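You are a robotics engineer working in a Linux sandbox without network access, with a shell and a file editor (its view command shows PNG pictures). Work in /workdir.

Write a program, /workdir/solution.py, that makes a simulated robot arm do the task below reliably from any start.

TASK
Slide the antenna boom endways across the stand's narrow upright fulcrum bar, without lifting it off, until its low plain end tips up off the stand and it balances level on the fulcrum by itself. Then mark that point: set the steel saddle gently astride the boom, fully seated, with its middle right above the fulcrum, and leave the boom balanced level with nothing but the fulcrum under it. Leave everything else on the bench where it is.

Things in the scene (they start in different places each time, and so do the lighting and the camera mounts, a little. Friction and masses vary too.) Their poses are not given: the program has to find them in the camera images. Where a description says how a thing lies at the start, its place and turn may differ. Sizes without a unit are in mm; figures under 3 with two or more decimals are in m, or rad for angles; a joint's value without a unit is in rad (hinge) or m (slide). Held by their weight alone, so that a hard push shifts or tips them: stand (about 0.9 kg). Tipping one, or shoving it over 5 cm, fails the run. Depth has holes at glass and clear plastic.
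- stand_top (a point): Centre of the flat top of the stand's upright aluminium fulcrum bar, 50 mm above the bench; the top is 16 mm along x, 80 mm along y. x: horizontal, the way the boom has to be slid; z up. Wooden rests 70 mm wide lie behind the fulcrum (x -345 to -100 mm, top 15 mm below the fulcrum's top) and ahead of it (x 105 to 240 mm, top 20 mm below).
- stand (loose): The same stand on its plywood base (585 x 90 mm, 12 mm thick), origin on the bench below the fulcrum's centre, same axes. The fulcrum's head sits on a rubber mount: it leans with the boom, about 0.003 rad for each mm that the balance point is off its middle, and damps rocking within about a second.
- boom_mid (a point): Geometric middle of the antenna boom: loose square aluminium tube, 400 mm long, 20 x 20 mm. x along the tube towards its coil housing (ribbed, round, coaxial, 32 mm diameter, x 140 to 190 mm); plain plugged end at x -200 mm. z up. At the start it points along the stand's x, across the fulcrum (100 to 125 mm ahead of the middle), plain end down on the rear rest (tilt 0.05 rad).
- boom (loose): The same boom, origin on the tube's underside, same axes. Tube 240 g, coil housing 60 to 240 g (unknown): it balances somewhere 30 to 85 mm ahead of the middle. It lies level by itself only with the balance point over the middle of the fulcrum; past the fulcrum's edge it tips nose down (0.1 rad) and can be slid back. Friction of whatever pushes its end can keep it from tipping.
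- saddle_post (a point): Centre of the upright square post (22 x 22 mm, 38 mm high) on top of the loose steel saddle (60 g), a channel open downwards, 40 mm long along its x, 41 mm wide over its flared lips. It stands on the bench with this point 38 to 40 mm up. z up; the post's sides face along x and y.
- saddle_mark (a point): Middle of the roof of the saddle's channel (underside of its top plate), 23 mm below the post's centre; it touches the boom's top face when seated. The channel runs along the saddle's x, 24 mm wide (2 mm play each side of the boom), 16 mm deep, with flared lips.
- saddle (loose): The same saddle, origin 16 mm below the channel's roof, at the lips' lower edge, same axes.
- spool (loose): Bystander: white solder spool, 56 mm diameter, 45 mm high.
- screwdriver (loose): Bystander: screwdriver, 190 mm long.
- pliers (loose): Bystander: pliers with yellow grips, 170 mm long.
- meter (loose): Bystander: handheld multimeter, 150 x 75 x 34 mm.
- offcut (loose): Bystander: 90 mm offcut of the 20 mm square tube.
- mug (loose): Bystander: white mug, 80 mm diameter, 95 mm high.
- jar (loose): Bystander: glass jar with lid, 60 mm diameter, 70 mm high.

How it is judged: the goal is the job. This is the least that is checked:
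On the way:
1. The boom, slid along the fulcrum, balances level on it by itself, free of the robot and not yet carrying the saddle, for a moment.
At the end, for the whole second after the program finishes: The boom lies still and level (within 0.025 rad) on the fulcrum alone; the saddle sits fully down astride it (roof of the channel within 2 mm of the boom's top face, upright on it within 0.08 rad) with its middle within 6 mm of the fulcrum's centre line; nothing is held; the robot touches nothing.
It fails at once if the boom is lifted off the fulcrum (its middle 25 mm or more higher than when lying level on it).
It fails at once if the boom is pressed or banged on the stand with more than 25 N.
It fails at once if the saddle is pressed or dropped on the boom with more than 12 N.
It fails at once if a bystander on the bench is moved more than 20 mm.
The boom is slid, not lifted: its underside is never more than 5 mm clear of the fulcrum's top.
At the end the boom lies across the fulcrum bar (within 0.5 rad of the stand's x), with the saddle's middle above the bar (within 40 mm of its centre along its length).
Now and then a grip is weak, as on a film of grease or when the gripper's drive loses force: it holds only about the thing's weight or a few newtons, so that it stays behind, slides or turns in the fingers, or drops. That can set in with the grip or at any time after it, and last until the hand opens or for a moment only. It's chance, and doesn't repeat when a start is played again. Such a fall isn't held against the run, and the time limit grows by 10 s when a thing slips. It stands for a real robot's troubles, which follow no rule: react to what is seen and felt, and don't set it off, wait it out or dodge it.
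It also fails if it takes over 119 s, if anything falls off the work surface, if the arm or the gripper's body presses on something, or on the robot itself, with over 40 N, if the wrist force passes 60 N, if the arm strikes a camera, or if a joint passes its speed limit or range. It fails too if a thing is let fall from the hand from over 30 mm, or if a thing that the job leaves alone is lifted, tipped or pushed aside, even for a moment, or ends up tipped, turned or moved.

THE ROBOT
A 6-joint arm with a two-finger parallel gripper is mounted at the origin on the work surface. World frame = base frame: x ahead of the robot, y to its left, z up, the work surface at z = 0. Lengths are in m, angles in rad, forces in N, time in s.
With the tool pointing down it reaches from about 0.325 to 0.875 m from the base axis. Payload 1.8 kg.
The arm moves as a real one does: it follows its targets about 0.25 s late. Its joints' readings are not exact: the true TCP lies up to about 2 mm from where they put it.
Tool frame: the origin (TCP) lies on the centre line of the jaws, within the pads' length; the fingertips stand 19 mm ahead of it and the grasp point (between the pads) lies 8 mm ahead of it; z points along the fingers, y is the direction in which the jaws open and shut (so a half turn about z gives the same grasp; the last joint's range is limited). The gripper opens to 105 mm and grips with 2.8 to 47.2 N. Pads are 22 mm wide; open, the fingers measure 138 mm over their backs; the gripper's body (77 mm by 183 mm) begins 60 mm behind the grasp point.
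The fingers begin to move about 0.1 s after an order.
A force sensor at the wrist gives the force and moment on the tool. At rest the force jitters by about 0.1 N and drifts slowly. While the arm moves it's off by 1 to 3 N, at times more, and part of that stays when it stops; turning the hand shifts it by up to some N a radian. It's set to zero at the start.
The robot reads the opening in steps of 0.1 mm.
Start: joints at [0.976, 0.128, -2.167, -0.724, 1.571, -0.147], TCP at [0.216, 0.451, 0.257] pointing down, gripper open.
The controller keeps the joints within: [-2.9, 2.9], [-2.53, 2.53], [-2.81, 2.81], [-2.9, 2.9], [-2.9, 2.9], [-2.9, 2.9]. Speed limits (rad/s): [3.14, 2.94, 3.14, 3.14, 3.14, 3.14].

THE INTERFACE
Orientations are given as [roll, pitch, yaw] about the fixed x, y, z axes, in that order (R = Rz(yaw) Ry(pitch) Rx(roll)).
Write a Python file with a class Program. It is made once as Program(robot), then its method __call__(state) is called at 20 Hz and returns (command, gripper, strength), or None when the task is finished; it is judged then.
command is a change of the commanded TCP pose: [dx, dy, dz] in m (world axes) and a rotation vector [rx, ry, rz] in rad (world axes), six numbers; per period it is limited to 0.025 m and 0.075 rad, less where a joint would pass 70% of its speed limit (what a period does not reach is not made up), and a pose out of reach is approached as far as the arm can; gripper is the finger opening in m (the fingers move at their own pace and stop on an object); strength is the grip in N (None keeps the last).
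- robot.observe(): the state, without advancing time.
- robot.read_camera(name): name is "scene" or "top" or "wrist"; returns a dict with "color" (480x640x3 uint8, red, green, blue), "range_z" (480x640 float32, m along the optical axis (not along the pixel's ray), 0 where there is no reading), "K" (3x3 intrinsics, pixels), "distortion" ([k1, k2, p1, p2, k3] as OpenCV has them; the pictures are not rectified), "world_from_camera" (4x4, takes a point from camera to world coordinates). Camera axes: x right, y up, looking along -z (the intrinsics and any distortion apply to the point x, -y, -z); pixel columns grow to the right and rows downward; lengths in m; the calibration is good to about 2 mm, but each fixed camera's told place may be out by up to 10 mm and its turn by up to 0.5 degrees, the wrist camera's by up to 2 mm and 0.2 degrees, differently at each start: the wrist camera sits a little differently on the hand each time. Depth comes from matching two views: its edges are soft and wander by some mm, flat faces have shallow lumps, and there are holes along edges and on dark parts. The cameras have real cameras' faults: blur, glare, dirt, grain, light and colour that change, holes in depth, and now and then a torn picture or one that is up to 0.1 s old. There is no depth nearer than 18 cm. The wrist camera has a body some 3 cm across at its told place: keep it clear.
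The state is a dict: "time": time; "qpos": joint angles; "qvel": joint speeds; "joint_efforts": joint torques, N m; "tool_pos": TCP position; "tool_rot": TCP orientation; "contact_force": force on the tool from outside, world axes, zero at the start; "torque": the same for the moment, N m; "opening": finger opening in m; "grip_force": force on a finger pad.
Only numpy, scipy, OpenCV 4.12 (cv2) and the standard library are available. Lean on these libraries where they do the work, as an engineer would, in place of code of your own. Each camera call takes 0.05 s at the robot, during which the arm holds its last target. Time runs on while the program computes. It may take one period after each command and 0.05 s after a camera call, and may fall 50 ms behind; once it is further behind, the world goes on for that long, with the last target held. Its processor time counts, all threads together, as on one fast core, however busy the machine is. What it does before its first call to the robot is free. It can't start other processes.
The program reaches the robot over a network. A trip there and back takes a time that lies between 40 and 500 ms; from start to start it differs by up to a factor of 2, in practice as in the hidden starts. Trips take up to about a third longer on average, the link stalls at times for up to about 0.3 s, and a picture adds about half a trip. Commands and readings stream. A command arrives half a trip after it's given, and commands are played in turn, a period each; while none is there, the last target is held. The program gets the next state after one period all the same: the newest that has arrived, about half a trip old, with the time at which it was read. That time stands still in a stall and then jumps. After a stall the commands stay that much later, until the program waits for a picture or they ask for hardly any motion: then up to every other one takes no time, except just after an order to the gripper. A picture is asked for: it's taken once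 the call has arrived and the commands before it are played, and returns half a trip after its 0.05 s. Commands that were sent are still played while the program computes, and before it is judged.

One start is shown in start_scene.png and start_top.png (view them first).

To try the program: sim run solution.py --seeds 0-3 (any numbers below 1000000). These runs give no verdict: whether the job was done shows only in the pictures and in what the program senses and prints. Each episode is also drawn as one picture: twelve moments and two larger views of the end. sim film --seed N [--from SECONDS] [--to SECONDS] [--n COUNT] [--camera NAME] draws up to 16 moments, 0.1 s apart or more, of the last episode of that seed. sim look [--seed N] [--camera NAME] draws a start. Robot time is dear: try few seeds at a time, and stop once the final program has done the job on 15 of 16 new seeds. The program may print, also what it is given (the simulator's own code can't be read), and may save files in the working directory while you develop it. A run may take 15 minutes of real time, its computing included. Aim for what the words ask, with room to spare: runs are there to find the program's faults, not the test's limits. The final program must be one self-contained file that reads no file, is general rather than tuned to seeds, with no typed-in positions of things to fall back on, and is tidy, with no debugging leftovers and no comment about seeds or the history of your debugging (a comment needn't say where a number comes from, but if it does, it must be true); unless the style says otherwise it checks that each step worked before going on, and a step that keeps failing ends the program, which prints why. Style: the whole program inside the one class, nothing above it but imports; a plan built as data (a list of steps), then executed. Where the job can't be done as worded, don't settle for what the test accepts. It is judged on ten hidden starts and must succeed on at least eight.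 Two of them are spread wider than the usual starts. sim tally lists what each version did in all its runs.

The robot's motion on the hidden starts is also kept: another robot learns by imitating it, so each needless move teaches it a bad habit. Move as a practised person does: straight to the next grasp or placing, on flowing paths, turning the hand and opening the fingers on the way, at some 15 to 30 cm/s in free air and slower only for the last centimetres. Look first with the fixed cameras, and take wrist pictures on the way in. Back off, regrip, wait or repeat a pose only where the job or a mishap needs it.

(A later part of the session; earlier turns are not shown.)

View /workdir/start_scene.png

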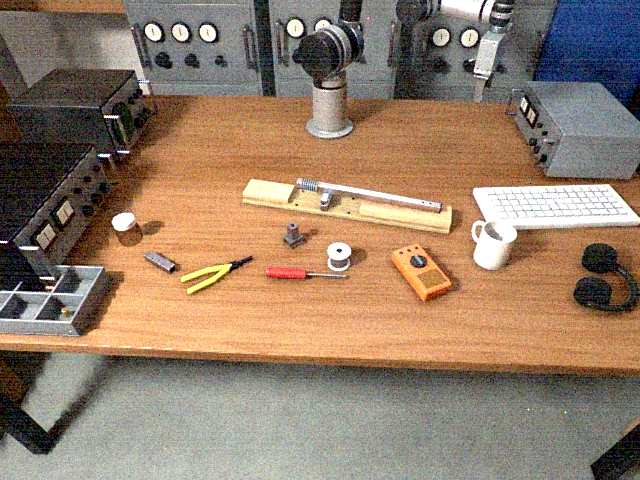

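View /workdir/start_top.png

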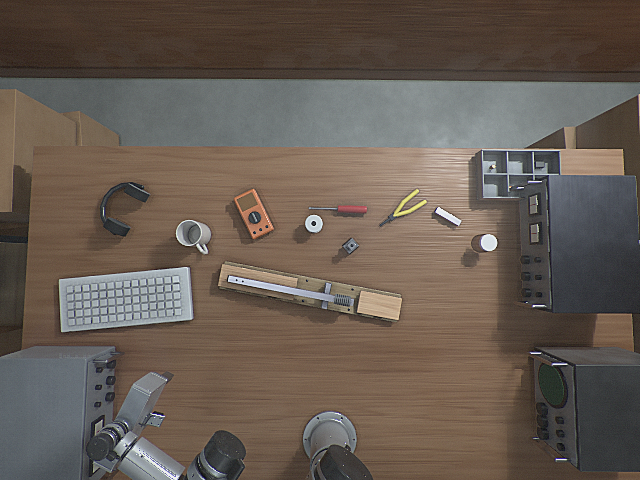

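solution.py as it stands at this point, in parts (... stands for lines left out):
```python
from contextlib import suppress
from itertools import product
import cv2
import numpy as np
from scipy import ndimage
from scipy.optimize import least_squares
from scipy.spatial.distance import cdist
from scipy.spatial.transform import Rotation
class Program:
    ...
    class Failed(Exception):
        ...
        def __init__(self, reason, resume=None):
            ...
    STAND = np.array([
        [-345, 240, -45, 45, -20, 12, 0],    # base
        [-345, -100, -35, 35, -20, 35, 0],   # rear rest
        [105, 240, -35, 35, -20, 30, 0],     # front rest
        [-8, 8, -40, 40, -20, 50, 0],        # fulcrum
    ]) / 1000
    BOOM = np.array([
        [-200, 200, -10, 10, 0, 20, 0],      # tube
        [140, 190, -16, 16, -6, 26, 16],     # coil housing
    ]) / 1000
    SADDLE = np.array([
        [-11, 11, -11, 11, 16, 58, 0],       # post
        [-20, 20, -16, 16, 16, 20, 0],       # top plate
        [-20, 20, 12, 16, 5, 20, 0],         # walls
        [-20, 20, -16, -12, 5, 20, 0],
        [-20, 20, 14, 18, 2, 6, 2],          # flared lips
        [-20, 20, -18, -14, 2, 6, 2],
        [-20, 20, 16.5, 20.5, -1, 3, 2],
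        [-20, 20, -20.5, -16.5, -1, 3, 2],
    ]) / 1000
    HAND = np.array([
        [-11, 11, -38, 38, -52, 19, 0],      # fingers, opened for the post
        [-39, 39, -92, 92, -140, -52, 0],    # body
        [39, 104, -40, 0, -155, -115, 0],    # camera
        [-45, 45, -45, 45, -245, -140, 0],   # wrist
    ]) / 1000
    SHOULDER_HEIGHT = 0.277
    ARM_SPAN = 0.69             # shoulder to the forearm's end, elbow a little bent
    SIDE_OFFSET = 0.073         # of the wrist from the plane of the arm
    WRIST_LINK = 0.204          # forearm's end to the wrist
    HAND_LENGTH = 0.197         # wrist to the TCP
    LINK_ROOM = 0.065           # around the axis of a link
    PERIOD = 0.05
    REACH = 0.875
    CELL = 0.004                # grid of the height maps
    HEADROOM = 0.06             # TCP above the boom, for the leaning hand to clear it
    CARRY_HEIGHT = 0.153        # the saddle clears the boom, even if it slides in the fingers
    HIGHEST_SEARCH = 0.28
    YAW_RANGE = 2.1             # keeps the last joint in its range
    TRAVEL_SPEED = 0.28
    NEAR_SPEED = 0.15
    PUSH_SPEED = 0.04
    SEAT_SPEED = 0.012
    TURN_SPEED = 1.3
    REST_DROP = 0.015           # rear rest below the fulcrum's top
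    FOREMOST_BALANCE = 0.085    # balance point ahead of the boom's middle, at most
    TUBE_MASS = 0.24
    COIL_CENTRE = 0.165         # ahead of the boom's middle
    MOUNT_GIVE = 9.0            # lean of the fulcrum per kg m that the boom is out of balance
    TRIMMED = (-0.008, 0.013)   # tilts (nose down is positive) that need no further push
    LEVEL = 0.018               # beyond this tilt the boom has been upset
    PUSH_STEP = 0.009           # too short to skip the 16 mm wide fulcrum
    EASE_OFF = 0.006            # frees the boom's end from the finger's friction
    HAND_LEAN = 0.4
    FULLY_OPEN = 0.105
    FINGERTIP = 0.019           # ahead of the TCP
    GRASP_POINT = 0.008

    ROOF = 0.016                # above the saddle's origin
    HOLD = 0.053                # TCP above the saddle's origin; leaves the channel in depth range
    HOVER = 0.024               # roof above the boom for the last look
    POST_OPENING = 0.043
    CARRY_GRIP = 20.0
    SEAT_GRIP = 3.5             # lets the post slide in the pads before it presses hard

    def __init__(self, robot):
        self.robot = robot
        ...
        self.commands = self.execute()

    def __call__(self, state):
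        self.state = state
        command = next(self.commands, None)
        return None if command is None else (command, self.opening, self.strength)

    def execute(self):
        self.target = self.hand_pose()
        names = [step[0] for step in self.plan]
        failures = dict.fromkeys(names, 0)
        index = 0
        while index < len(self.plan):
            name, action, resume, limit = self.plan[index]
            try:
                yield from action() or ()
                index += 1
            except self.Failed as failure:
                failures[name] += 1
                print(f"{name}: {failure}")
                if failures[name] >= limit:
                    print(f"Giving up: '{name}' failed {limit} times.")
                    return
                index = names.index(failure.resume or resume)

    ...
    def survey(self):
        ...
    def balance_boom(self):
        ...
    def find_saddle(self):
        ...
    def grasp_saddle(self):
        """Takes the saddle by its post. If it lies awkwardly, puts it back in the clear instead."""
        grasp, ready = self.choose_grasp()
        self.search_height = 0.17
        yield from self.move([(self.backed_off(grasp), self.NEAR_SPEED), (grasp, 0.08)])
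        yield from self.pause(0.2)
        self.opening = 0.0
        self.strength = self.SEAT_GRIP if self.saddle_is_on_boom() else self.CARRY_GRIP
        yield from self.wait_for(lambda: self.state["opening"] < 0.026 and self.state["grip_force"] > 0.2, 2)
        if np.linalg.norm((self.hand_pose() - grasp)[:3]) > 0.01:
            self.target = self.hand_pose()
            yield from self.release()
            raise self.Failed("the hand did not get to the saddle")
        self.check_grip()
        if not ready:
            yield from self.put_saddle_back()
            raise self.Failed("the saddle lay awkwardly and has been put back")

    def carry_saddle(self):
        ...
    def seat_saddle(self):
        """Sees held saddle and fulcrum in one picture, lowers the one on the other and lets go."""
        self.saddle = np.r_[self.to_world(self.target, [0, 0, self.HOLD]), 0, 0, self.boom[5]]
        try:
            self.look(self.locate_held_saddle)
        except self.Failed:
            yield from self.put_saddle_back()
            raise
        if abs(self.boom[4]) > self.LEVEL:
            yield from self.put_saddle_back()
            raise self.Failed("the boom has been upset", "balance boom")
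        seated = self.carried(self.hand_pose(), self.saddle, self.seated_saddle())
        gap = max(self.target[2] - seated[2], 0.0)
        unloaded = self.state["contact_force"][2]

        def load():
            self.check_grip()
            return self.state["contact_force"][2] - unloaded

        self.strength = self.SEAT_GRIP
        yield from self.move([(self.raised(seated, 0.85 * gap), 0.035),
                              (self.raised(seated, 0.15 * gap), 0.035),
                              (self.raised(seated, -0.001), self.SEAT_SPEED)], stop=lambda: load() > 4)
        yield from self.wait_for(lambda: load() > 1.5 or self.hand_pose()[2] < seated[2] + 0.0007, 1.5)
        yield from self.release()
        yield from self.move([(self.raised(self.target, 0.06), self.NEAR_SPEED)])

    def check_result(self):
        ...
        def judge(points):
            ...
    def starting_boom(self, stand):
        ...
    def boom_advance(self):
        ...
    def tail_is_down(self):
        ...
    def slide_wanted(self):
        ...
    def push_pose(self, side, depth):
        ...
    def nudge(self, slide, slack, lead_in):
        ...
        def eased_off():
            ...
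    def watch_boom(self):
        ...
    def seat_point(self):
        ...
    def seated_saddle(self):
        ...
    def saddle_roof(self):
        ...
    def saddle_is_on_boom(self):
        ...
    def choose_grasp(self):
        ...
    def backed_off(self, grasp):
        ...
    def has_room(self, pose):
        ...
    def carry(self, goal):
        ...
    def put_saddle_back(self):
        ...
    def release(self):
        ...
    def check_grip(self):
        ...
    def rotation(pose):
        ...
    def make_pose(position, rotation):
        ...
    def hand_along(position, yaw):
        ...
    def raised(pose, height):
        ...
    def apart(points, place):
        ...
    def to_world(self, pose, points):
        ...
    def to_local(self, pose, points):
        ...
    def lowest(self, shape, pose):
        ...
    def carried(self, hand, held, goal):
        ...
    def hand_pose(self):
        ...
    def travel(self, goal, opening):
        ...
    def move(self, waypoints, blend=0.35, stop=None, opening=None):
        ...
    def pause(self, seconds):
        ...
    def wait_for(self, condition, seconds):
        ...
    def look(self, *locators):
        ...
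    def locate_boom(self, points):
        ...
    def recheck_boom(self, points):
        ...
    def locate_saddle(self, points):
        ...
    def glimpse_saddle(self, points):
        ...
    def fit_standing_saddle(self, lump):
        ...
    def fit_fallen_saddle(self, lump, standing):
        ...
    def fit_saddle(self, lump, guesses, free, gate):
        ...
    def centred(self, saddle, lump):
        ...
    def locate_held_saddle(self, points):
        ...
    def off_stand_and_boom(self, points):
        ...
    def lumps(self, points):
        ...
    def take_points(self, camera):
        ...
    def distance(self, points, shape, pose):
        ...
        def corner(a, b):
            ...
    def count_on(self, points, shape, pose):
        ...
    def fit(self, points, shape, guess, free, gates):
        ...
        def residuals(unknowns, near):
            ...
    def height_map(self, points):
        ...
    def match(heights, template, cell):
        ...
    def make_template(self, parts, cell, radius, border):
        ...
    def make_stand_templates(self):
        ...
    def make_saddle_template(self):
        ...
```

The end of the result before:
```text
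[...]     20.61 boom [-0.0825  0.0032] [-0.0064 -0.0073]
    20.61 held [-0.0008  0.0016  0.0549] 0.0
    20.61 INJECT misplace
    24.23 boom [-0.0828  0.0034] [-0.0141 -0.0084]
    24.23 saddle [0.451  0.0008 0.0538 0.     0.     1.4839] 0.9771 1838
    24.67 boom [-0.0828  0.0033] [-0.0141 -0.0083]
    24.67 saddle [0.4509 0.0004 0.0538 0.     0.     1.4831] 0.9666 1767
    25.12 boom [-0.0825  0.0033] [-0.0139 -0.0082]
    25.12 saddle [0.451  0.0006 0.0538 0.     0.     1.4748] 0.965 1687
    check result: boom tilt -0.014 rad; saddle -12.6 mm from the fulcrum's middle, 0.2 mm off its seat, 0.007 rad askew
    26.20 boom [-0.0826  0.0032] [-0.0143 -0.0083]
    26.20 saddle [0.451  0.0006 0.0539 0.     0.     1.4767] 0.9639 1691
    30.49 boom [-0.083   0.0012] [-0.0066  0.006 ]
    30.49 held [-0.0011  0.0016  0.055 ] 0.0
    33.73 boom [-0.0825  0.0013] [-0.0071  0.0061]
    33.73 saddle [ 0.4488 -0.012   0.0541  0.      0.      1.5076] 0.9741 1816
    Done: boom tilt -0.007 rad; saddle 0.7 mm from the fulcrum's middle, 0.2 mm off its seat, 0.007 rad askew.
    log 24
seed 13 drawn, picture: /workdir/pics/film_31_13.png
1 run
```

```bash
cd /workdir; python3 - <<'E'
s=open('solution.py').read()
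def rep(a,b):
    global s
    assert s.count(a)==1,(s.count(a),a)
    s=s.replace(a,b)
def between(a,b,new):
    global s
    i=s.index(a); j=s.index(b); s=s[:i]+new+s[j:]
rep("HOVER = 0.024","HOVER = 0.022")
between("        self.strength = self.SEAT_GRIP\n","        yield from self.wait_for(lambda: load()",'''        descent = [(self.raised(seated, 0.85 * gap), 0.035), (self.raised(seated, 0.15 * gap), 0.035),
                   (self.raised(seated, -0.001), self.SEAT_SPEED)]
        for command in self.move(descent, stop=lambda: load() > 4):
            astride = self.target[2] < seated[2] + self.ROOF
            if astride:
                self.strength = self.SEAT_GRIP
            yield command
''')
rep("        side = 0\n","        side, slack, lead_in = 0, 0.0, None\n")
rep('''    def execute(self):
''','''    def execute(self):
        """Works through the plan, yielding one command per period."""
''')
open('solution.py','w').write(s)
E
sed -n 1,445p solution.py; awk 'length>115' solution.py
```

```text
from contextlib import suppress
from itertools import product

import cv2
import numpy as np
from scipy import ndimage
from scipy.optimize import least_squares
from scipy.spatial.distance import cdist
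from scipy.spatial.transform import Rotation


class Program:
    """Balances the antenna boom on the fulcrum and marks the point with the saddle.

    The boom is nudged along with one finger of the open, leaning hand, from where the wrist
    camera sees its tilt. Things are located by fitting their shapes to depth pictures.
    A pose is [x, y, z, roll, pitch, yaw] in the world frame.
    """

    class Failed(Exception):
        """A step did not work. `resume` overrides the step that the plan goes back to."""

        def __init__(self, reason, resume=None):
            super().__init__(reason)
            self.resume = resume

    # Shapes are unions of boxes, in mm: x range, y range, z range, radius of the edges along x.
    STAND = np.array([
        [-345, 240, -45, 45, -20, 12, 0],    # base
        [-345, -100, -35, 35, -20, 35, 0],   # rear rest
        [105, 240, -35, 35, -20, 30, 0],     # front rest
        [-8, 8, -40, 40, -20, 50, 0],        # fulcrum
    ]) / 1000
    BOOM = np.array([
        [-200, 200, -10, 10, 0, 20, 0],      # tube
        [140, 190, -16, 16, -6, 26, 16],     # coil housing
    ]) / 1000
    SADDLE = np.array([
        [-11, 11, -11, 11, 16, 58, 0],       # post
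        [-20, 20, -16, 16, 16, 20, 0],       # top plate
        [-20, 20, 12, 16, 5, 20, 0],         # walls
        [-20, 20, -16, -12, 5, 20, 0],
        [-20, 20, 14, 18, 2, 6, 2],          # flared lips
        [-20, 20, -18, -14, 2, 6, 2],
        [-20, 20, 16.5, 20.5, -1, 3, 2],
        [-20, 20, -20.5, -16.5, -1, 3, 2],
    ]) / 1000
    HAND = np.array([
        [-11, 11, -38, 38, -52, 19, 0],      # fingers, opened for the post
        [-39, 39, -92, 92, -140, -52, 0],    # body
        [39, 104, -40, 0, -155, -115, 0],    # camera
        [-45, 45, -45, 45, -245, -140, 0],   # wrist
    ]) / 1000

    SHOULDER_HEIGHT = 0.277
    ARM_SPAN = 0.69             # shoulder to the forearm's end, elbow a little bent
    SIDE_OFFSET = 0.073         # of the wrist from the plane of the arm
    WRIST_LINK = 0.204          # forearm's end to the wrist
    HAND_LENGTH = 0.197         # wrist to the TCP
    LINK_ROOM = 0.065           # around the axis of a link

    PERIOD = 0.05
    REACH = 0.875
    CELL = 0.004                # grid of the height maps
    HEADROOM = 0.06             # TCP above the boom, for the leaning hand to clear it
    CARRY_HEIGHT = 0.153        # the saddle clears the boom, even if it slides in the fingers
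    HIGHEST_SEARCH = 0.28
    YAW_RANGE = 2.1             # keeps the last joint in its range

    TRAVEL_SPEED = 0.28
    NEAR_SPEED = 0.15
    PUSH_SPEED = 0.04
    SEAT_SPEED = 0.012
    TURN_SPEED = 1.3

    REST_DROP = 0.015           # rear rest below the fulcrum's top
    FOREMOST_BALANCE = 0.085    # balance point ahead of the boom's middle, at most
    TUBE_MASS = 0.24
    COIL_CENTRE = 0.165         # ahead of the boom's middle
    MOUNT_GIVE = 9.0            # lean of the fulcrum per kg m that the boom is out of balance
    TRIMMED = (-0.008, 0.013)   # tilts (nose down is positive) that need no further push
    LEVEL = 0.018               # beyond this tilt the boom has been upset
    PUSH_STEP = 0.009           # too short to skip the 16 mm wide fulcrum
    EASE_OFF = 0.006            # frees the boom's end from the finger's friction
    HAND_LEAN = 0.4
    FULLY_OPEN = 0.105
    FINGERTIP = 0.019           # ahead of the TCP
    GRASP_POINT = 0.008

    ROOF = 0.016                # above the saddle's origin
    HOLD = 0.053                # TCP above the saddle's origin; leaves the channel in depth range
    HOVER = 0.022               # roof above the boom for the last look
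    POST_OPENING = 0.043
    CARRY_GRIP = 20.0
    SEAT_GRIP = 3.5             # lets the post slide in the pads before it presses hard

    def __init__(self, robot):
        self.robot = robot
        self.stand_templates = self.make_stand_templates()
        self.saddle_template = self.make_saddle_template()
        self.rays = {}
        self.state = self.target = None
        self.opening, self.strength = self.FULLY_OPEN, self.CARRY_GRIP
        self.stand = self.boom = self.saddle = self.saddle_home = None
        self.clutter = self.surroundings = None
        self.search_height = 0.11
        # Name, action, step to resume from if it fails, failures that end the program.
        self.plan = [
            ("survey", self.survey, "survey", 4),
            ("balance boom", self.balance_boom, "balance boom", 3),
            ("find saddle", self.find_saddle, "find saddle", 4),
            ("grasp saddle", self.grasp_saddle, "find saddle", 7),
            ("carry saddle", self.carry_saddle, "find saddle", 4),
            ("seat saddle", self.seat_saddle, "find saddle", 3),
            ("check result", self.check_result, "find saddle", 3),
        ]
        self.commands = self.execute()

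    def __call__(self, state):
        self.state = state
        command = next(self.commands, None)
        return None if command is None else (command, self.opening, self.strength)

    def execute(self):
        """Works through the plan, yielding one command per period."""
        self.target = self.hand_pose()
        names = [step[0] for step in self.plan]
        failures = dict.fromkeys(names, 0)
        index = 0
        while index < len(self.plan):
            name, action, resume, limit = self.plan[index]
            try:
                yield from action() or ()
                index += 1
            except self.Failed as failure:
                failures[name] += 1
                print(f"{name}: {failure}")
                if failures[name] >= limit:
                    print(f"Giving up: '{name}' failed {limit} times.")
                    return
                index = names.index(failure.resume or resume)

    # ---------------------------------------------------------------- steps of the plan

    def survey(self):
        """Finds stand, boom and saddle roughly with the top camera."""
        points = self.take_points("top")
        heights = self.height_map(points)
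        coarse = cv2.resize(heights, None, fx=0.5, fy=0.5, interpolation=cv2.INTER_AREA)
        matches = [(*self.match(coarse, template, 2 * self.CELL), yaw)
                   for yaw, template in self.stand_templates]
        error, place, yaw = min(matches, key=lambda found: found[0])
        if error > 0.014:
            raise self.Failed("the stand is not to be seen")
        self.stand, _ = self.fit(points, self.STAND, [*place, 0, 0, 0, yaw], [0, 1, 5], (0.02, 0.01))
        self.boom, _ = self.fit(points[points[:, 2] > 0.045], self.BOOM,
                                self.starting_boom(self.stand), [0, 1, 5], (0.02, 0.01))
        error, place = self.match(heights, self.saddle_template, self.CELL)
        if error > 0.011:
            # Not recognised from here: the wrist camera will search from high above the stand.
            place, self.search_height = self.stand[:2], self.HIGHEST_SEARCH
        self.saddle = np.array([*place, 0, 0, 0, self.boom[5]])
        self.clutter = points[(points[:, 2] > 0.012) & (points[:, 2] < 0.22)
                              & (self.apart(points, place) > 0.045)][::2]

    def balance_boom(self):
        """Nudges the boom along until it tips up, then trims it by the lean that is left."""
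        side, slack, lead_in = 0, 0.0, None
        for _ in range(14):
            slide = self.slide_wanted()
            if slide == 0:
                return
            if np.sign(slide) != side:
                side, slack = np.sign(slide), 0.0
                yield from self.travel(self.raised(self.push_pose(side, -0.025), 0.025), self.FULLY_OPEN)
                yield from self.pause(0.25)
                self.look(self.locate_boom, self.glimpse_saddle)
                lead_in = (self.push_pose(side, -0.012), self.NEAR_SPEED)
                continue
            wanted = self.boom_advance() + slide
            yield from self.nudge(slide, slack, lead_in)
            yield from self.watch_boom()
            # What the boom fell short by is added to the next push.
            slack = np.clip(slack + 0.7 * side * (wanted - self.boom_advance()), -0.004, 0.007)
            lead_in = (self.push_pose(side, slack - 0.004), 2 * self.PUSH_SPEED)
        raise self.Failed("the boom does not come level")

    def find_saddle(self):
        """Looks at the saddle on the way down to it; each further search is made from higher up."""
        view = self.hand_along([*self.saddle[:2], self.search_height], self.saddle[5])
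        self.search_height = min(self.search_height + 0.06, self.HIGHEST_SEARCH)
        yield from self.travel(view, self.POST_OPENING)
        yield from self.pause(0.25)
        self.look(self.recheck_boom, self.locate_saddle)
        if self.saddle_home is None:
            self.saddle_home = self.saddle
        if abs(self.boom[4]) > self.LEVEL and not self.saddle_is_on_boom():
            raise self.Failed("the boom has been upset", "balance boom")

    def grasp_saddle(self):
        """Takes the saddle by its post. If it lies awkwardly, puts it back in the clear instead."""
        grasp, ready = self.choose_grasp()
        self.search_height = 0.17
        yield from self.move([(self.backed_off(grasp), self.NEAR_SPEED), (grasp, 0.08)])
        yield from self.pause(0.2)
        self.opening = 0.0
        self.strength = self.SEAT_GRIP if self.saddle_is_on_boom() else self.CARRY_GRIP
        yield from self.wait_for(lambda: self.state["opening"] < 0.026 and self.state["grip_force"] > 0.2, 2)
        if np.linalg.norm((self.hand_pose() - grasp)[:3]) > 0.01:
            self.target = self.hand_pose()
            yield from self.release()
            raise self.Failed("the hand did not get to the saddle")
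        self.check_grip()
        if not ready:
            yield from self.put_saddle_back()
            raise self.Failed("the saddle lay awkwardly and has been put back")

    def carry_saddle(self):
        """Brings the saddle to just above the boom at the fulcrum."""
        hover = self.raised(self.hand_along(self.seat_point(), self.boom[5]),
                            self.HOLD - self.ROOF + self.HOVER)
        if self.saddle_is_on_boom():
            # Slowly off the boom, so that the channel does not drag it.
            lifted = self.raised(self.target, max(self.HOVER, hover[2] - self.target[2]))
            yield from self.move([(self.raised(self.target, 0.008), self.SEAT_SPEED), (lifted, 0.03),
                                  (hover, 0.05)], stop=self.check_grip)
        else:
            yield from self.carry(hover)
        yield from self.pause(0.35)
        self.check_grip()

    def seat_saddle(self):
        """Sees held saddle and fulcrum in one picture, lowers the one on the other and lets go."""
        self.saddle = np.r_[self.to_world(self.target, [0, 0, self.HOLD]), 0, 0, self.boom[5]]
        try:
            self.look(self.locate_held_saddle)
        except self.Failed:
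            yield from self.put_saddle_back()
            raise
        if abs(self.boom[4]) > self.LEVEL:
            yield from self.put_saddle_back()
            raise self.Failed("the boom has been upset", "balance boom")
        seated = self.carried(self.hand_pose(), self.saddle, self.seated_saddle())
        gap = max(self.target[2] - seated[2], 0.0)
        unloaded = self.state["contact_force"][2]

        def load():
            self.check_grip()
            return self.state["contact_force"][2] - unloaded

        descent = [(self.raised(seated, 0.85 * gap), 0.035), (self.raised(seated, 0.15 * gap), 0.035),
                   (self.raised(seated, -0.001), self.SEAT_SPEED)]
        for command in self.move(descent, stop=lambda: load() > 4):
            astride = self.target[2] < seated[2] + self.ROOF
            if astride:
                self.strength = self.SEAT_GRIP
            yield command
        yield from self.wait_for(lambda: load() > 1.5 or self.hand_pose()[2] < seated[2] + 0.0007, 1.5)
        yield from self.release()
        yield from self.move([(self.raised(self.target, 0.06), self.NEAR_SPEED)])

    def check_result(self):
        """Confirms that the boom lies level with the saddle fully down above the fulcrum."""

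        def judge(points):
            self.saddle, _ = self.fit(self.off_stand_and_boom(points), self.SADDLE, self.saddle,
                                      [1, 2, 3, 4], (0.003,))
            offset = self.to_local(self.stand, self.saddle_roof())[0]
            gap = self.to_local(self.boom, self.saddle_roof())[2] - 0.02
            askew = np.linalg.norm(self.rotation(self.saddle).apply([0, 0, 1])
                                   - self.rotation(self.boom).apply([0, 0, 1]))
            report = (f"boom tilt {self.boom[4]:.3f} rad; saddle {1000 * offset:.1f} mm from the "
                      f"fulcrum's middle, {1000 * gap:.1f} mm off its seat, {askew:.3f} rad askew")
            if abs(self.boom[4]) > self.LEVEL or abs(offset) > 0.0035 or abs(gap) > 0.0015 or askew > 0.07:
                raise self.Failed(report)
            print(f"Done: {report}.")

        yield from self.pause(0.2)
        self.saddle = self.seated_saddle()
        self.look(self.locate_boom, self.locate_saddle, judge)

    # ---------------------------------------------------------------- handling the boom

    def starting_boom(self, stand):
        """The middle of the range of poses in which the boom starts on this stand."""
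        return np.r_[self.to_world(stand, [-0.1125, 0, 0.045]), 0, -0.05, stand[5]]

    def boom_advance(self):
        """How far the boom's middle is ahead of the fulcrum."""
        return self.to_local(self.stand, self.boom[:3])[0]

    def tail_is_down(self):
        overhang = 0.2 - self.boom_advance() - 0.008
        return -self.boom[4] > self.REST_DROP / overhang - 0.006

    def slide_wanted(self):
        """The next slide along the stand's x; 0 if the boom lies level."""
        tilt = self.boom[4]
        if self.TRIMMED[0] < tilt < self.TRIMMED[1]:
            return 0.0
        if self.tail_is_down():
            return max(self.PUSH_STEP, 0.003 - self.boom_advance() - self.FOREMOST_BALANCE)
        if tilt > 0.05:
            return -self.PUSH_STEP
        mass = self.TUBE_MASS * self.COIL_CENTRE / (self.COIL_CENTRE + self.boom_advance())
        return np.clip(-tilt / (self.MOUNT_GIVE * mass), -0.006, 0.006)

    def push_pose(self, side, depth):
        """Hand pose with the lower fingertip `depth` past the end that is pushed towards `side`."""
        heading = self.boom[5]
        pose = self.hand_along(self.to_world(self.boom, [-side * 0.2, 0, 0.013]), heading)
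        if depth > 0:
            # Steers the pushed end back into line with the stand.
            heading += np.clip(8 * (self.boom[5] - self.stand[5]), -0.25, 0.25)
        ahead = side * np.array([np.cos(heading), np.sin(heading), 0])
        lower_finger = -np.sign(self.rotation(pose).apply([0, 1, 0]) @ ahead)
        pose[3] += lower_finger * self.HAND_LEAN
        tip = self.rotation(pose).apply([0, lower_finger * self.FULLY_OPEN / 2, self.FINGERTIP])
        pose[:3] += depth * ahead - tip
        return pose

    def nudge(self, slide, slack, lead_in):
        """Pushes the boom along by `slide` and eases off so that it is free to tip."""
        side, depth = np.sign(slide), abs(slide) + slack
        pushed, eased = self.push_pose(side, depth), self.push_pose(side, depth - self.EASE_OFF)
        ahead = (pushed - eased)[:3] / self.EASE_OFF
        reached = []

        def eased_off():
            reached.append((self.hand_pose() - eased)[:3] @ ahead)
            return max(reached) > 0.001 and reached[-1] < max(reached) - 0.0015

        yield from self.move([lead_in, (pushed, self.PUSH_SPEED)])
        yield from self.move([(eased, self.NEAR_SPEED)], blend=0.2)
        yield from self.wait_for(eased_off, 1.5)
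        yield from self.pause(0.1)
        self.boom[:3] += abs(slide) * side * self.rotation(self.boom).apply([1, 0, 0])

    def watch_boom(self):
        """Looks at the released boom until it is still, or clearly stays down at one end."""
        previous = np.nan
        for _ in range(10):
            self.look(self.locate_boom)
            now, tilt = self.state["time"], self.boom[4]
            on_edge = tilt * previous > 0 and all(0.025 < abs(t) < 0.05 for t in (tilt, previous))
            if self.tail_is_down() or on_edge or abs(tilt - previous) < 0.002:
                return
            previous = tilt
            yield from self.wait_for(lambda: self.state["time"] > now + 0.12, 0.15)
        raise self.Failed("the boom does not come to rest")

    # ---------------------------------------------------------------- handling the saddle

    def seat_point(self):
        """The point of the boom's top face that is right above the fulcrum."""
        ends = self.to_world(self.boom, [[0, 0, 0.02], [0.1, 0, 0.02]])
        x0, x1 = self.to_local(self.stand, ends)[:, 0]
        return ends[0] + (ends[1] - ends[0]) * x0 / (x0 - x1)

    def seated_saddle(self):
        return self.raised(np.r_[self.seat_point(), self.boom[3:]], -self.ROOF)

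    def saddle_roof(self):
        return self.to_world(self.saddle, [0, 0, self.ROOF])

    def saddle_is_on_boom(self):
        roof = self.saddle_roof()
        return roof[2] > 0.05 and self.distance(roof[None], self.BOOM, self.boom)[0] < 0.02

    def choose_grasp(self):
        """A hand pose on the post that touches nothing else, and whether it suits the seating.

        The one that suits comes down along the post with the jaws opening along the channel.
        """
        slants = (0, 0.5, 0.95, 1.1, 1.25, 1.5, 1.75)
        options = []
        for deeper, slant, sign, quarter in product((0, 0.008), slants, (1, -1), range(4)):
            on_post = Rotation.from_euler("xyz", [np.pi, sign * slant, quarter * np.pi / 2])
            turn = self.rotation(self.saddle) * on_post
            if turn.apply([0, 0, 1])[2] > -0.64 or abs(turn.apply([0, 1, 0])[2]) > 0.55:
                continue
            centre = self.to_world(self.saddle, [0, 0, self.HOLD - self.GRASP_POINT - deeper])
            pose = self.make_pose(centre - turn.apply([0, 0, self.GRASP_POINT]), turn)
            pose = self.raised(pose, max(0, 0.004 - self.lowest(self.HAND[:1], pose)))
            drawbacks = (deeper, slant, quarter % 2 == 0)
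            options.append((drawbacks, abs(pose[5] - self.target[5]), pose))
        for drawbacks, _, pose in sorted(options, key=lambda option: option[:2]):
            if self.has_room(pose) and self.has_room((self.target + self.backed_off(pose)) / 2):
                return pose, not any(drawbacks)
        raise self.Failed("there is no room for the hand at the saddle")

    def backed_off(self, grasp):
        return np.r_[self.to_world(grasp, [0, 0, -0.034]), grasp[3:]]

    def has_room(self, pose):
        """Whether the arm reaches a hand pose, with hand and wrist clear of everything seen."""
        wrist = self.to_world(pose, [0, 0, -self.HAND_LENGTH])
        bearing = np.arctan2(wrist[1], wrist[0]) - np.arcsin(self.SIDE_OFFSET / np.hypot(*wrist[:2]))
        sideways = np.array([-np.sin(bearing), np.cos(bearing), 0])
        link = np.cross(pose[:3] - wrist, sideways)
        link *= self.WRIST_LINK / np.linalg.norm(link)
        forearm = wrist - link - self.SIDE_OFFSET * sideways
        if (abs(pose[5]) > self.YAW_RANGE
                or np.linalg.norm(forearm - [0, 0, self.SHOULDER_HEIGHT]) > self.ARM_SPAN
                or forearm[2] < 1.5 * self.LINK_ROOM or self.lowest(self.HAND, pose) < 0.003):
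            return False
        obstacles = np.r_[self.surroundings[self.surroundings[:, 2] < 0.1][::5],
                          self.clutter[self.apart(self.clutter, pose) > 0.07]]
        obstacles = obstacles[self.apart(obstacles, pose) < 0.4]
        at_hand = self.distance(obstacles, self.HAND, pose) < 0.003 + 0.005 * abs(pose[4])
        at_link = cdist(obstacles, [*np.linspace(wrist, wrist - link, 4), forearm]).min(axis=1) < self.LINK_ROOM
        return np.sum(at_hand | at_link) < 5

    def carry(self, goal):
        """Takes the held saddle up, across and straight down to `goal`."""
        start, height = self.target, self.CARRY_HEIGHT
        above = np.r_[goal[:2], height, goal[3:]]
        lifted = self.raised(start, np.clip(height - start[2], 0, 0.04))
        beside_boom = abs(self.to_local(self.stand, start[:3])[1]) < 0.09
        clear = lifted + (0.0 if beside_boom else 0.25) * (above - lifted)
        clear[2] = height
        yield from self.move([(lifted, 0.18), (clear, self.TRAVEL_SPEED), (above, self.TRAVEL_SPEED),
                              (goal, 0.07)], stop=self.check_grip)

    def put_saddle_back(self):
        """Stands the held saddle where it was first seen.

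        If the hand cannot lean that far, lays it there with the post easier to get at.
        """
        self.check_grip()
        place = self.saddle_home[:2]
        yaws = np.arange(24) * np.pi / 12
        standing = [np.r_[place, 0, 0, 0, yaw] for yaw in yaws]
        lying = [np.r_[place, 0, self.saddle[3:5], yaw] for yaw in yaws]
        outwards = np.r_[place, 0] / np.linalg.norm(place)
        lying = [pose for pose in lying if 0.2 < self.rotation(pose).apply([0, 0, 1]) @ outwards < 0.8]
        for homes in (standing, lying):
            homes = [self.raised(home, -self.lowest(self.SADDLE, home)) for home in homes]
            goals = [self.carried(self.hand_pose(), self.saddle, home) for home in homes]
            for goal in sorted(goals, key=lambda pose: abs(pose[5] - self.target[5])):
                way = np.linspace(self.target, goal, 5)
                way[:, 2] = self.CARRY_HEIGHT
                if all(self.has_room(pose) for pose in (goal, *way[1:])):
                    yield from self.carry(goal)
                    yield from self.pause(0.3)
```

```bash
cd /workdir; sim run solution.py --seeds 100-107 | grep -v drawn
```

```text
seed 100: ran (26.0 s, 0.44 s of it while the program computed)
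  peaks (forces smoothed over 0.04 s; joint_speed as a share of its limit): {'wrist_N': 6.31, 'joint_speed': 0.26}
  printed:
    Done: boom tilt 0.007 rad; saddle -1.4 mm from the fulcrum's middle, 0.3 mm off its seat, 0.004 rad askew.
seed 101: ran (18.62 s, 0.4 s of it while the program computed)
  peaks (forces smoothed over 0.04 s; joint_speed as a share of its limit): {'wrist_N': 3.78, 'joint_speed': 0.29}
  printed:
    Done: boom tilt -0.007 rad; saddle 0.6 mm from the fulcrum's middle, 0.2 mm off its seat, 0.005 rad askew.
seed 102: ran (23.27 s, 0.5 s of it while the program computed)
  peaks (forces smoothed over 0.04 s; joint_speed as a share of its limit): {'wrist_N': 6.06, 'joint_speed': 0.28}
  printed:
    Done: boom tilt -0.005 rad; saddle 0.2 mm from the fulcrum's middle, 0.3 mm off its seat, 0.001 rad askew.
seed 103: ran (34.11 s, 0.62 s of it while the program computed)
  peaks (forces smoothed over 0.04 s; joint_speed as a share of its limit): {'wrist_N': 5.38, 'joint_speed': 0.46}
  printed:
    carry saddle: the saddle's post is not between the fingers
    Done: boom tilt -0.005 rad; saddle -1.2 mm from the fulcrum's middle, 0.4 mm off its seat, 0.010 rad askew.
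seed 104: ran (21.56 s, 0.49 s of it while the program computed)
  peaks (forces smoothed over 0.04 s; joint_speed as a share of its limit): {'wrist_N': 2.05, 'joint_speed': 0.38}
  printed:
    Done: boom tilt -0.002 rad; saddle -0.0 mm from the fulcrum's middle, 0.1 mm off its seat, 0.006 rad askew.
seed 105: ran (26.37 s, 0.43 s of it while the program computed)
  peaks (forces smoothed over 0.04 s; joint_speed as a share of its limit): {'wrist_N': 2.93, 'joint_speed': 0.47}
  printed:
    Done: boom tilt -0.003 rad; saddle 0.0 mm from the fulcrum's middle, 0.4 mm off its seat, 0.002 rad askew.
seed 106: ran (20.68 s, 0.44 s of it while the program computed)
  peaks (forces smoothed over 0.04 s; joint_speed as a share of its limit): {'wrist_N': 4.04, 'joint_speed': 0.35}
  printed:
    Done: boom tilt -0.004 rad; saddle -1.0 mm from the fulcrum's middle, 0.2 mm off its seat, 0.011 rad askew.
seed 107: ran (22.43 s, 0.45 s of it while the program computed)
  peaks (forces smoothed over 0.04 s; joint_speed as a share of its limit): {'wrist_N': 3.23, 'joint_speed': 0.26}
  printed:
    Done: boom tilt -0.008 rad; saddle -0.2 mm from the fulcrum's middle, 0.2 mm off its seat, 0.006 rad askew.
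8 run
```

```bash
cd /workdir; sim run solution.py --seeds 108-115 | grep -v drawn; python3 - <<'E'
import cv2,glob,numpy as np
ims=[]
for s in range(100,116):
    im=cv2.imread(glob.glob(f'pics/film_*_{s}.png')[0])[800:990,:600].copy(); cv2.putText(im,str(s),(5,20),0,.7,(0,255,255),2); ims.append(im)
cv2.imwrite('m.png',np.vstack([np.hstack(ims[i:i+2]) for i in range(0,16,2)]))
E
cp pics/film_*_103.png m2.png; sim tally
```

View /workdir/m.png

View /workdir/m2.png

```text
seed 108: ran (21.37 s, 0.5 s of it while the program computed)
  peaks (forces smoothed over 0.04 s; joint_speed as a share of its limit): {'wrist_N': 4.0, 'joint_speed': 0.23}
  printed:
    Done: boom tilt -0.008 rad; saddle -0.1 mm from the fulcrum's middle, 0.2 mm off its seat, 0.006 rad askew.
seed 109: ran (20.95 s, 0.49 s of it while the program computed)
  peaks (forces smoothed over 0.04 s; joint_speed as a share of its limit): {'wrist_N': 4.74, 'joint_speed': 0.48}
  printed:
    Done: boom tilt -0.001 rad; saddle -0.9 mm from the fulcrum's middle, -0.1 mm off its seat, 0.005 rad askew.
seed 110: ran (21.97 s, 0.47 s of it while the program computed)
  peaks (forces smoothed over 0.04 s; joint_speed as a share of its limit): {'wrist_N': 3.84, 'joint_speed': 0.36}
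  printed:
    Done: boom tilt -0.002 rad; saddle -0.3 mm from the fulcrum's middle, 0.0 mm off its seat, 0.002 rad askew.
seed 111: ran (26.33 s, 0.47 s of it while the program computed)
  peaks (forces smoothed over 0.04 s; joint_speed as a share of its limit): {'wrist_N': 4.62, 'joint_speed': 0.23}
  printed:
    Done: boom tilt 0.004 rad; saddle -0.7 mm from the fulcrum's middle, 0.2 mm off its seat, 0.004 rad askew.
seed 112: ran (23.87 s, 0.5 s of it while the program computed)
  peaks (forces smoothed over 0.04 s; joint_speed as a share of its limit): {'wrist_N': 4.77, 'joint_speed': 0.48}
  printed:
    Done: boom tilt -0.001 rad; saddle 1.0 mm from the fulcrum's middle, 0.2 mm off its seat, 0.009 rad askew.
seed 113: ran (21.32 s, 0.44 s of it while the program computed)
  peaks (forces smoothed over 0.04 s; joint_speed as a share of its limit): {'wrist_N': 4.03, 'joint_speed': 0.43}
  printed:
    Done: boom tilt -0.000 rad; saddle 1.2 mm from the fulcrum's middle, 0.3 mm off its seat, 0.009 rad askew.
seed 114: ran (27.63 s, 0.42 s of it while the program computed)
  peaks (forces smoothed over 0.04 s; joint_speed as a share of its limit): {'wrist_N': 4.94, 'joint_speed': 0.38}
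  printed:
    Done: boom tilt 0.003 rad; saddle 0.2 mm from the fulcrum's middle, 0.1 mm off its seat, 0.004 rad askew.
seed 115: ran (33.17 s, 0.4 s of it while the program computed)
  peaks (forces smoothed over 0.04 s; joint_speed as a share of its limit): {'wrist_N': 4.78, 'joint_speed': 0.41}
  printed:
    Done: boom tilt 0.002 rad; saddle -0.7 mm from the fulcrum's middle, 0.3 mm off its seat, 0.013 rad askew.
8 run
versions 1-3: 7 runs
version 4, dev/logged.py: 4 runs, on seeds 2-5; peak wrist force 12 N, highest fall 6 mm, largest shift of a thing to be left alone 0 mm
version 5, dev/logged.py: 2 runs, on seeds 4-5; peak wrist force 4 N, highest fall 0 mm, largest shift of a thing to be left alone 0 mm
version 6, dev/logged.py: 8 runs, on seeds 6-13; peak wrist force 6 N, highest fall 0 mm, largest shift of a thing to be left alone 0 mm
version 7, dev/logged.py: 1 runs, on seeds 13; peak wrist force 5 N, highest fall 0 mm, largest shift of a thing to be left alone 0 mm
version 8, dev/logged.py: 1 runs, on seeds 9; peak wrist force 3 N, highest fall 31 mm, largest shift of a thing to be left alone 0 mm
version 9, dev/logged.py: 1 runs, on seeds 11; peak wrist force 6 N, highest fall 44 mm, largest shift of a thing to be left alone 0 mm
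version 10, dev/logged.py: 1 runs, on seeds 5; peak wrist force 6 N, highest fall 7 mm, largest shift of a thing to be left alone 0 mm
version 11, dev/logged.py: 3 runs, on seeds 8-9,11; peak wrist force 6 N, highest fall 57 mm, largest shift of a thing to be left alone 0 mm
version 12, dev/logged.py: 1 runs, on seeds 9; peak wrist force 6 N, highest fall 0 mm, largest shift of a thing to be left alone 0 mm
version 13, dev/logged.py: 1 runs, on seeds 11; peak wrist force 6 N, highest fall 46 mm, largest shift of a thing to be left alone 0 mm
version 14, dev/logged.py: 1 runs, on seeds 13; peak wrist force 6 N, highest fall 0 mm, largest shift of a thing to be left alone 0 mm
version 15, solution.py as it stands: 16 runs, on seeds 100-115; peak wrist force 6 N, highest fall 0 mm, largest shift of a thing to be left alone 0 mm
```

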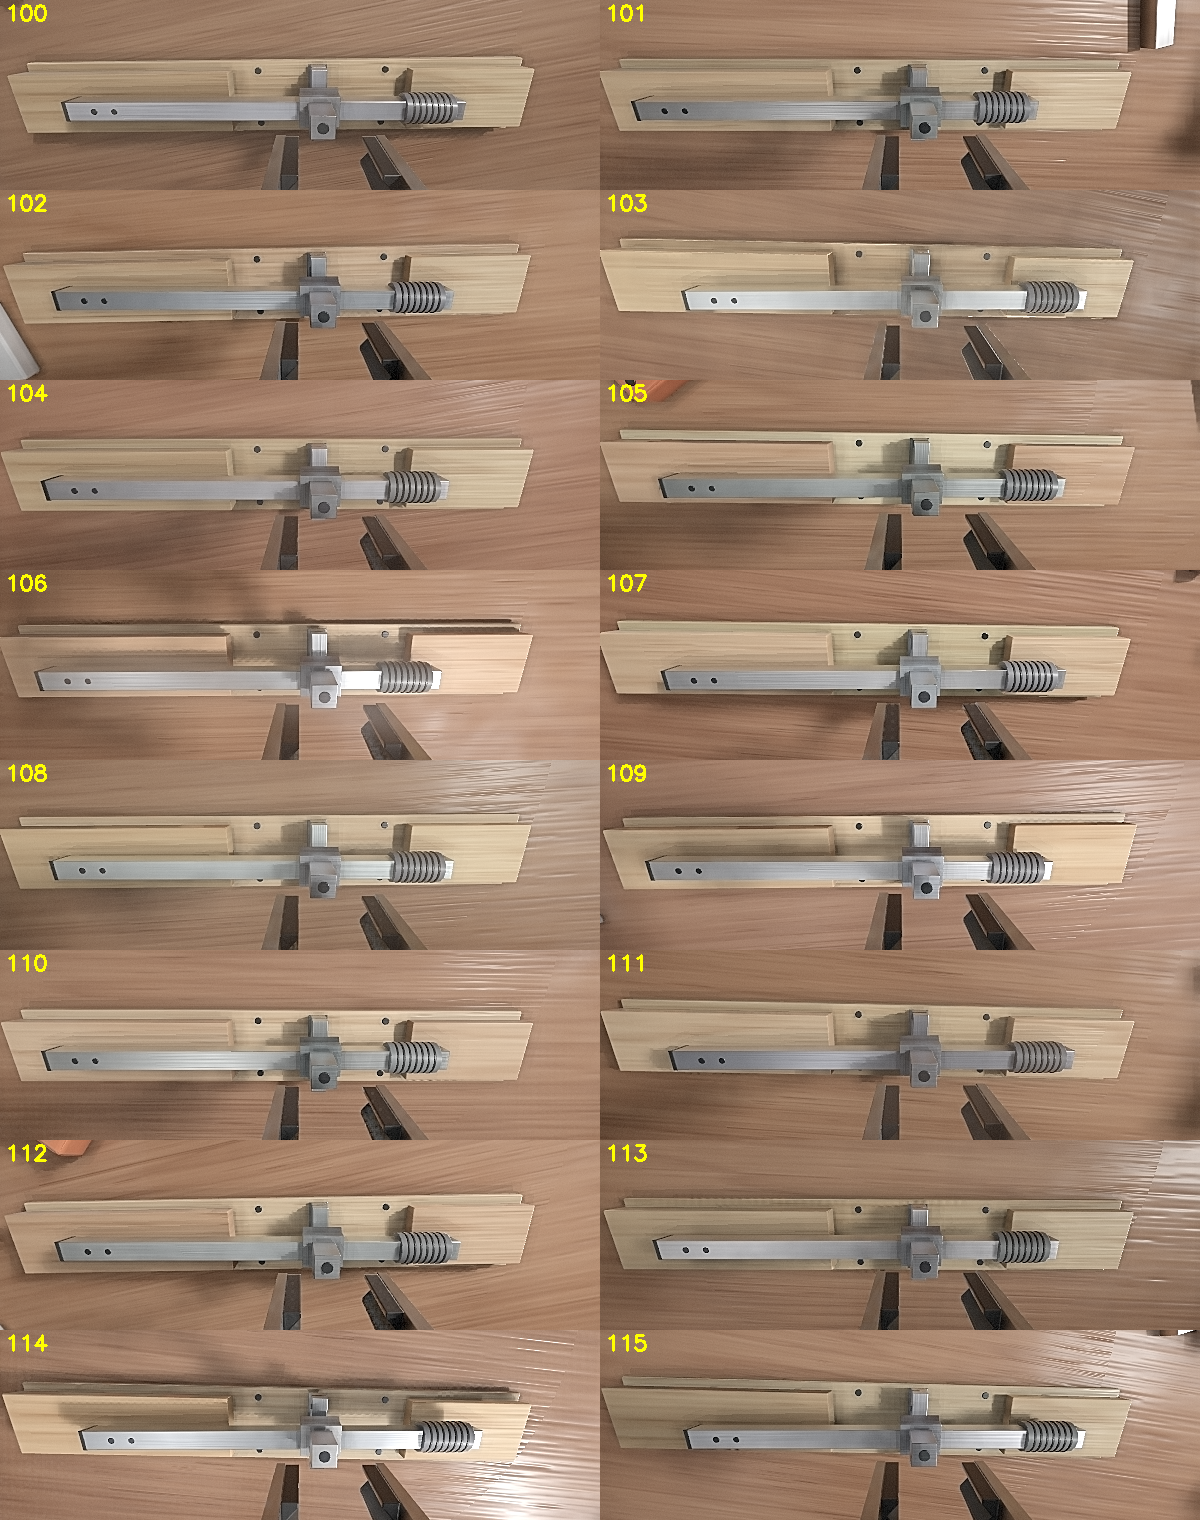

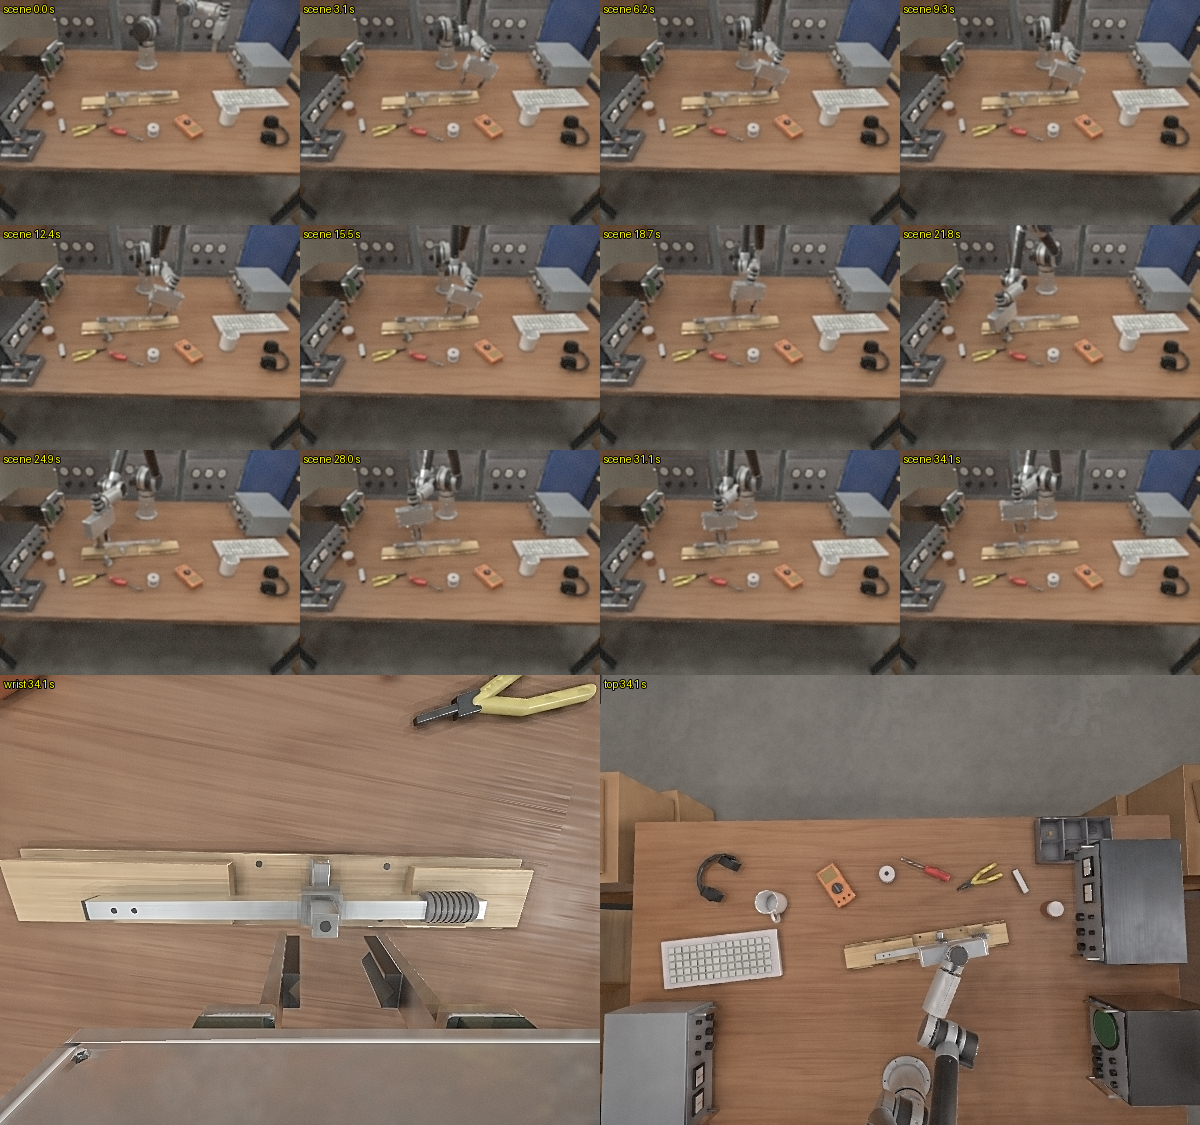

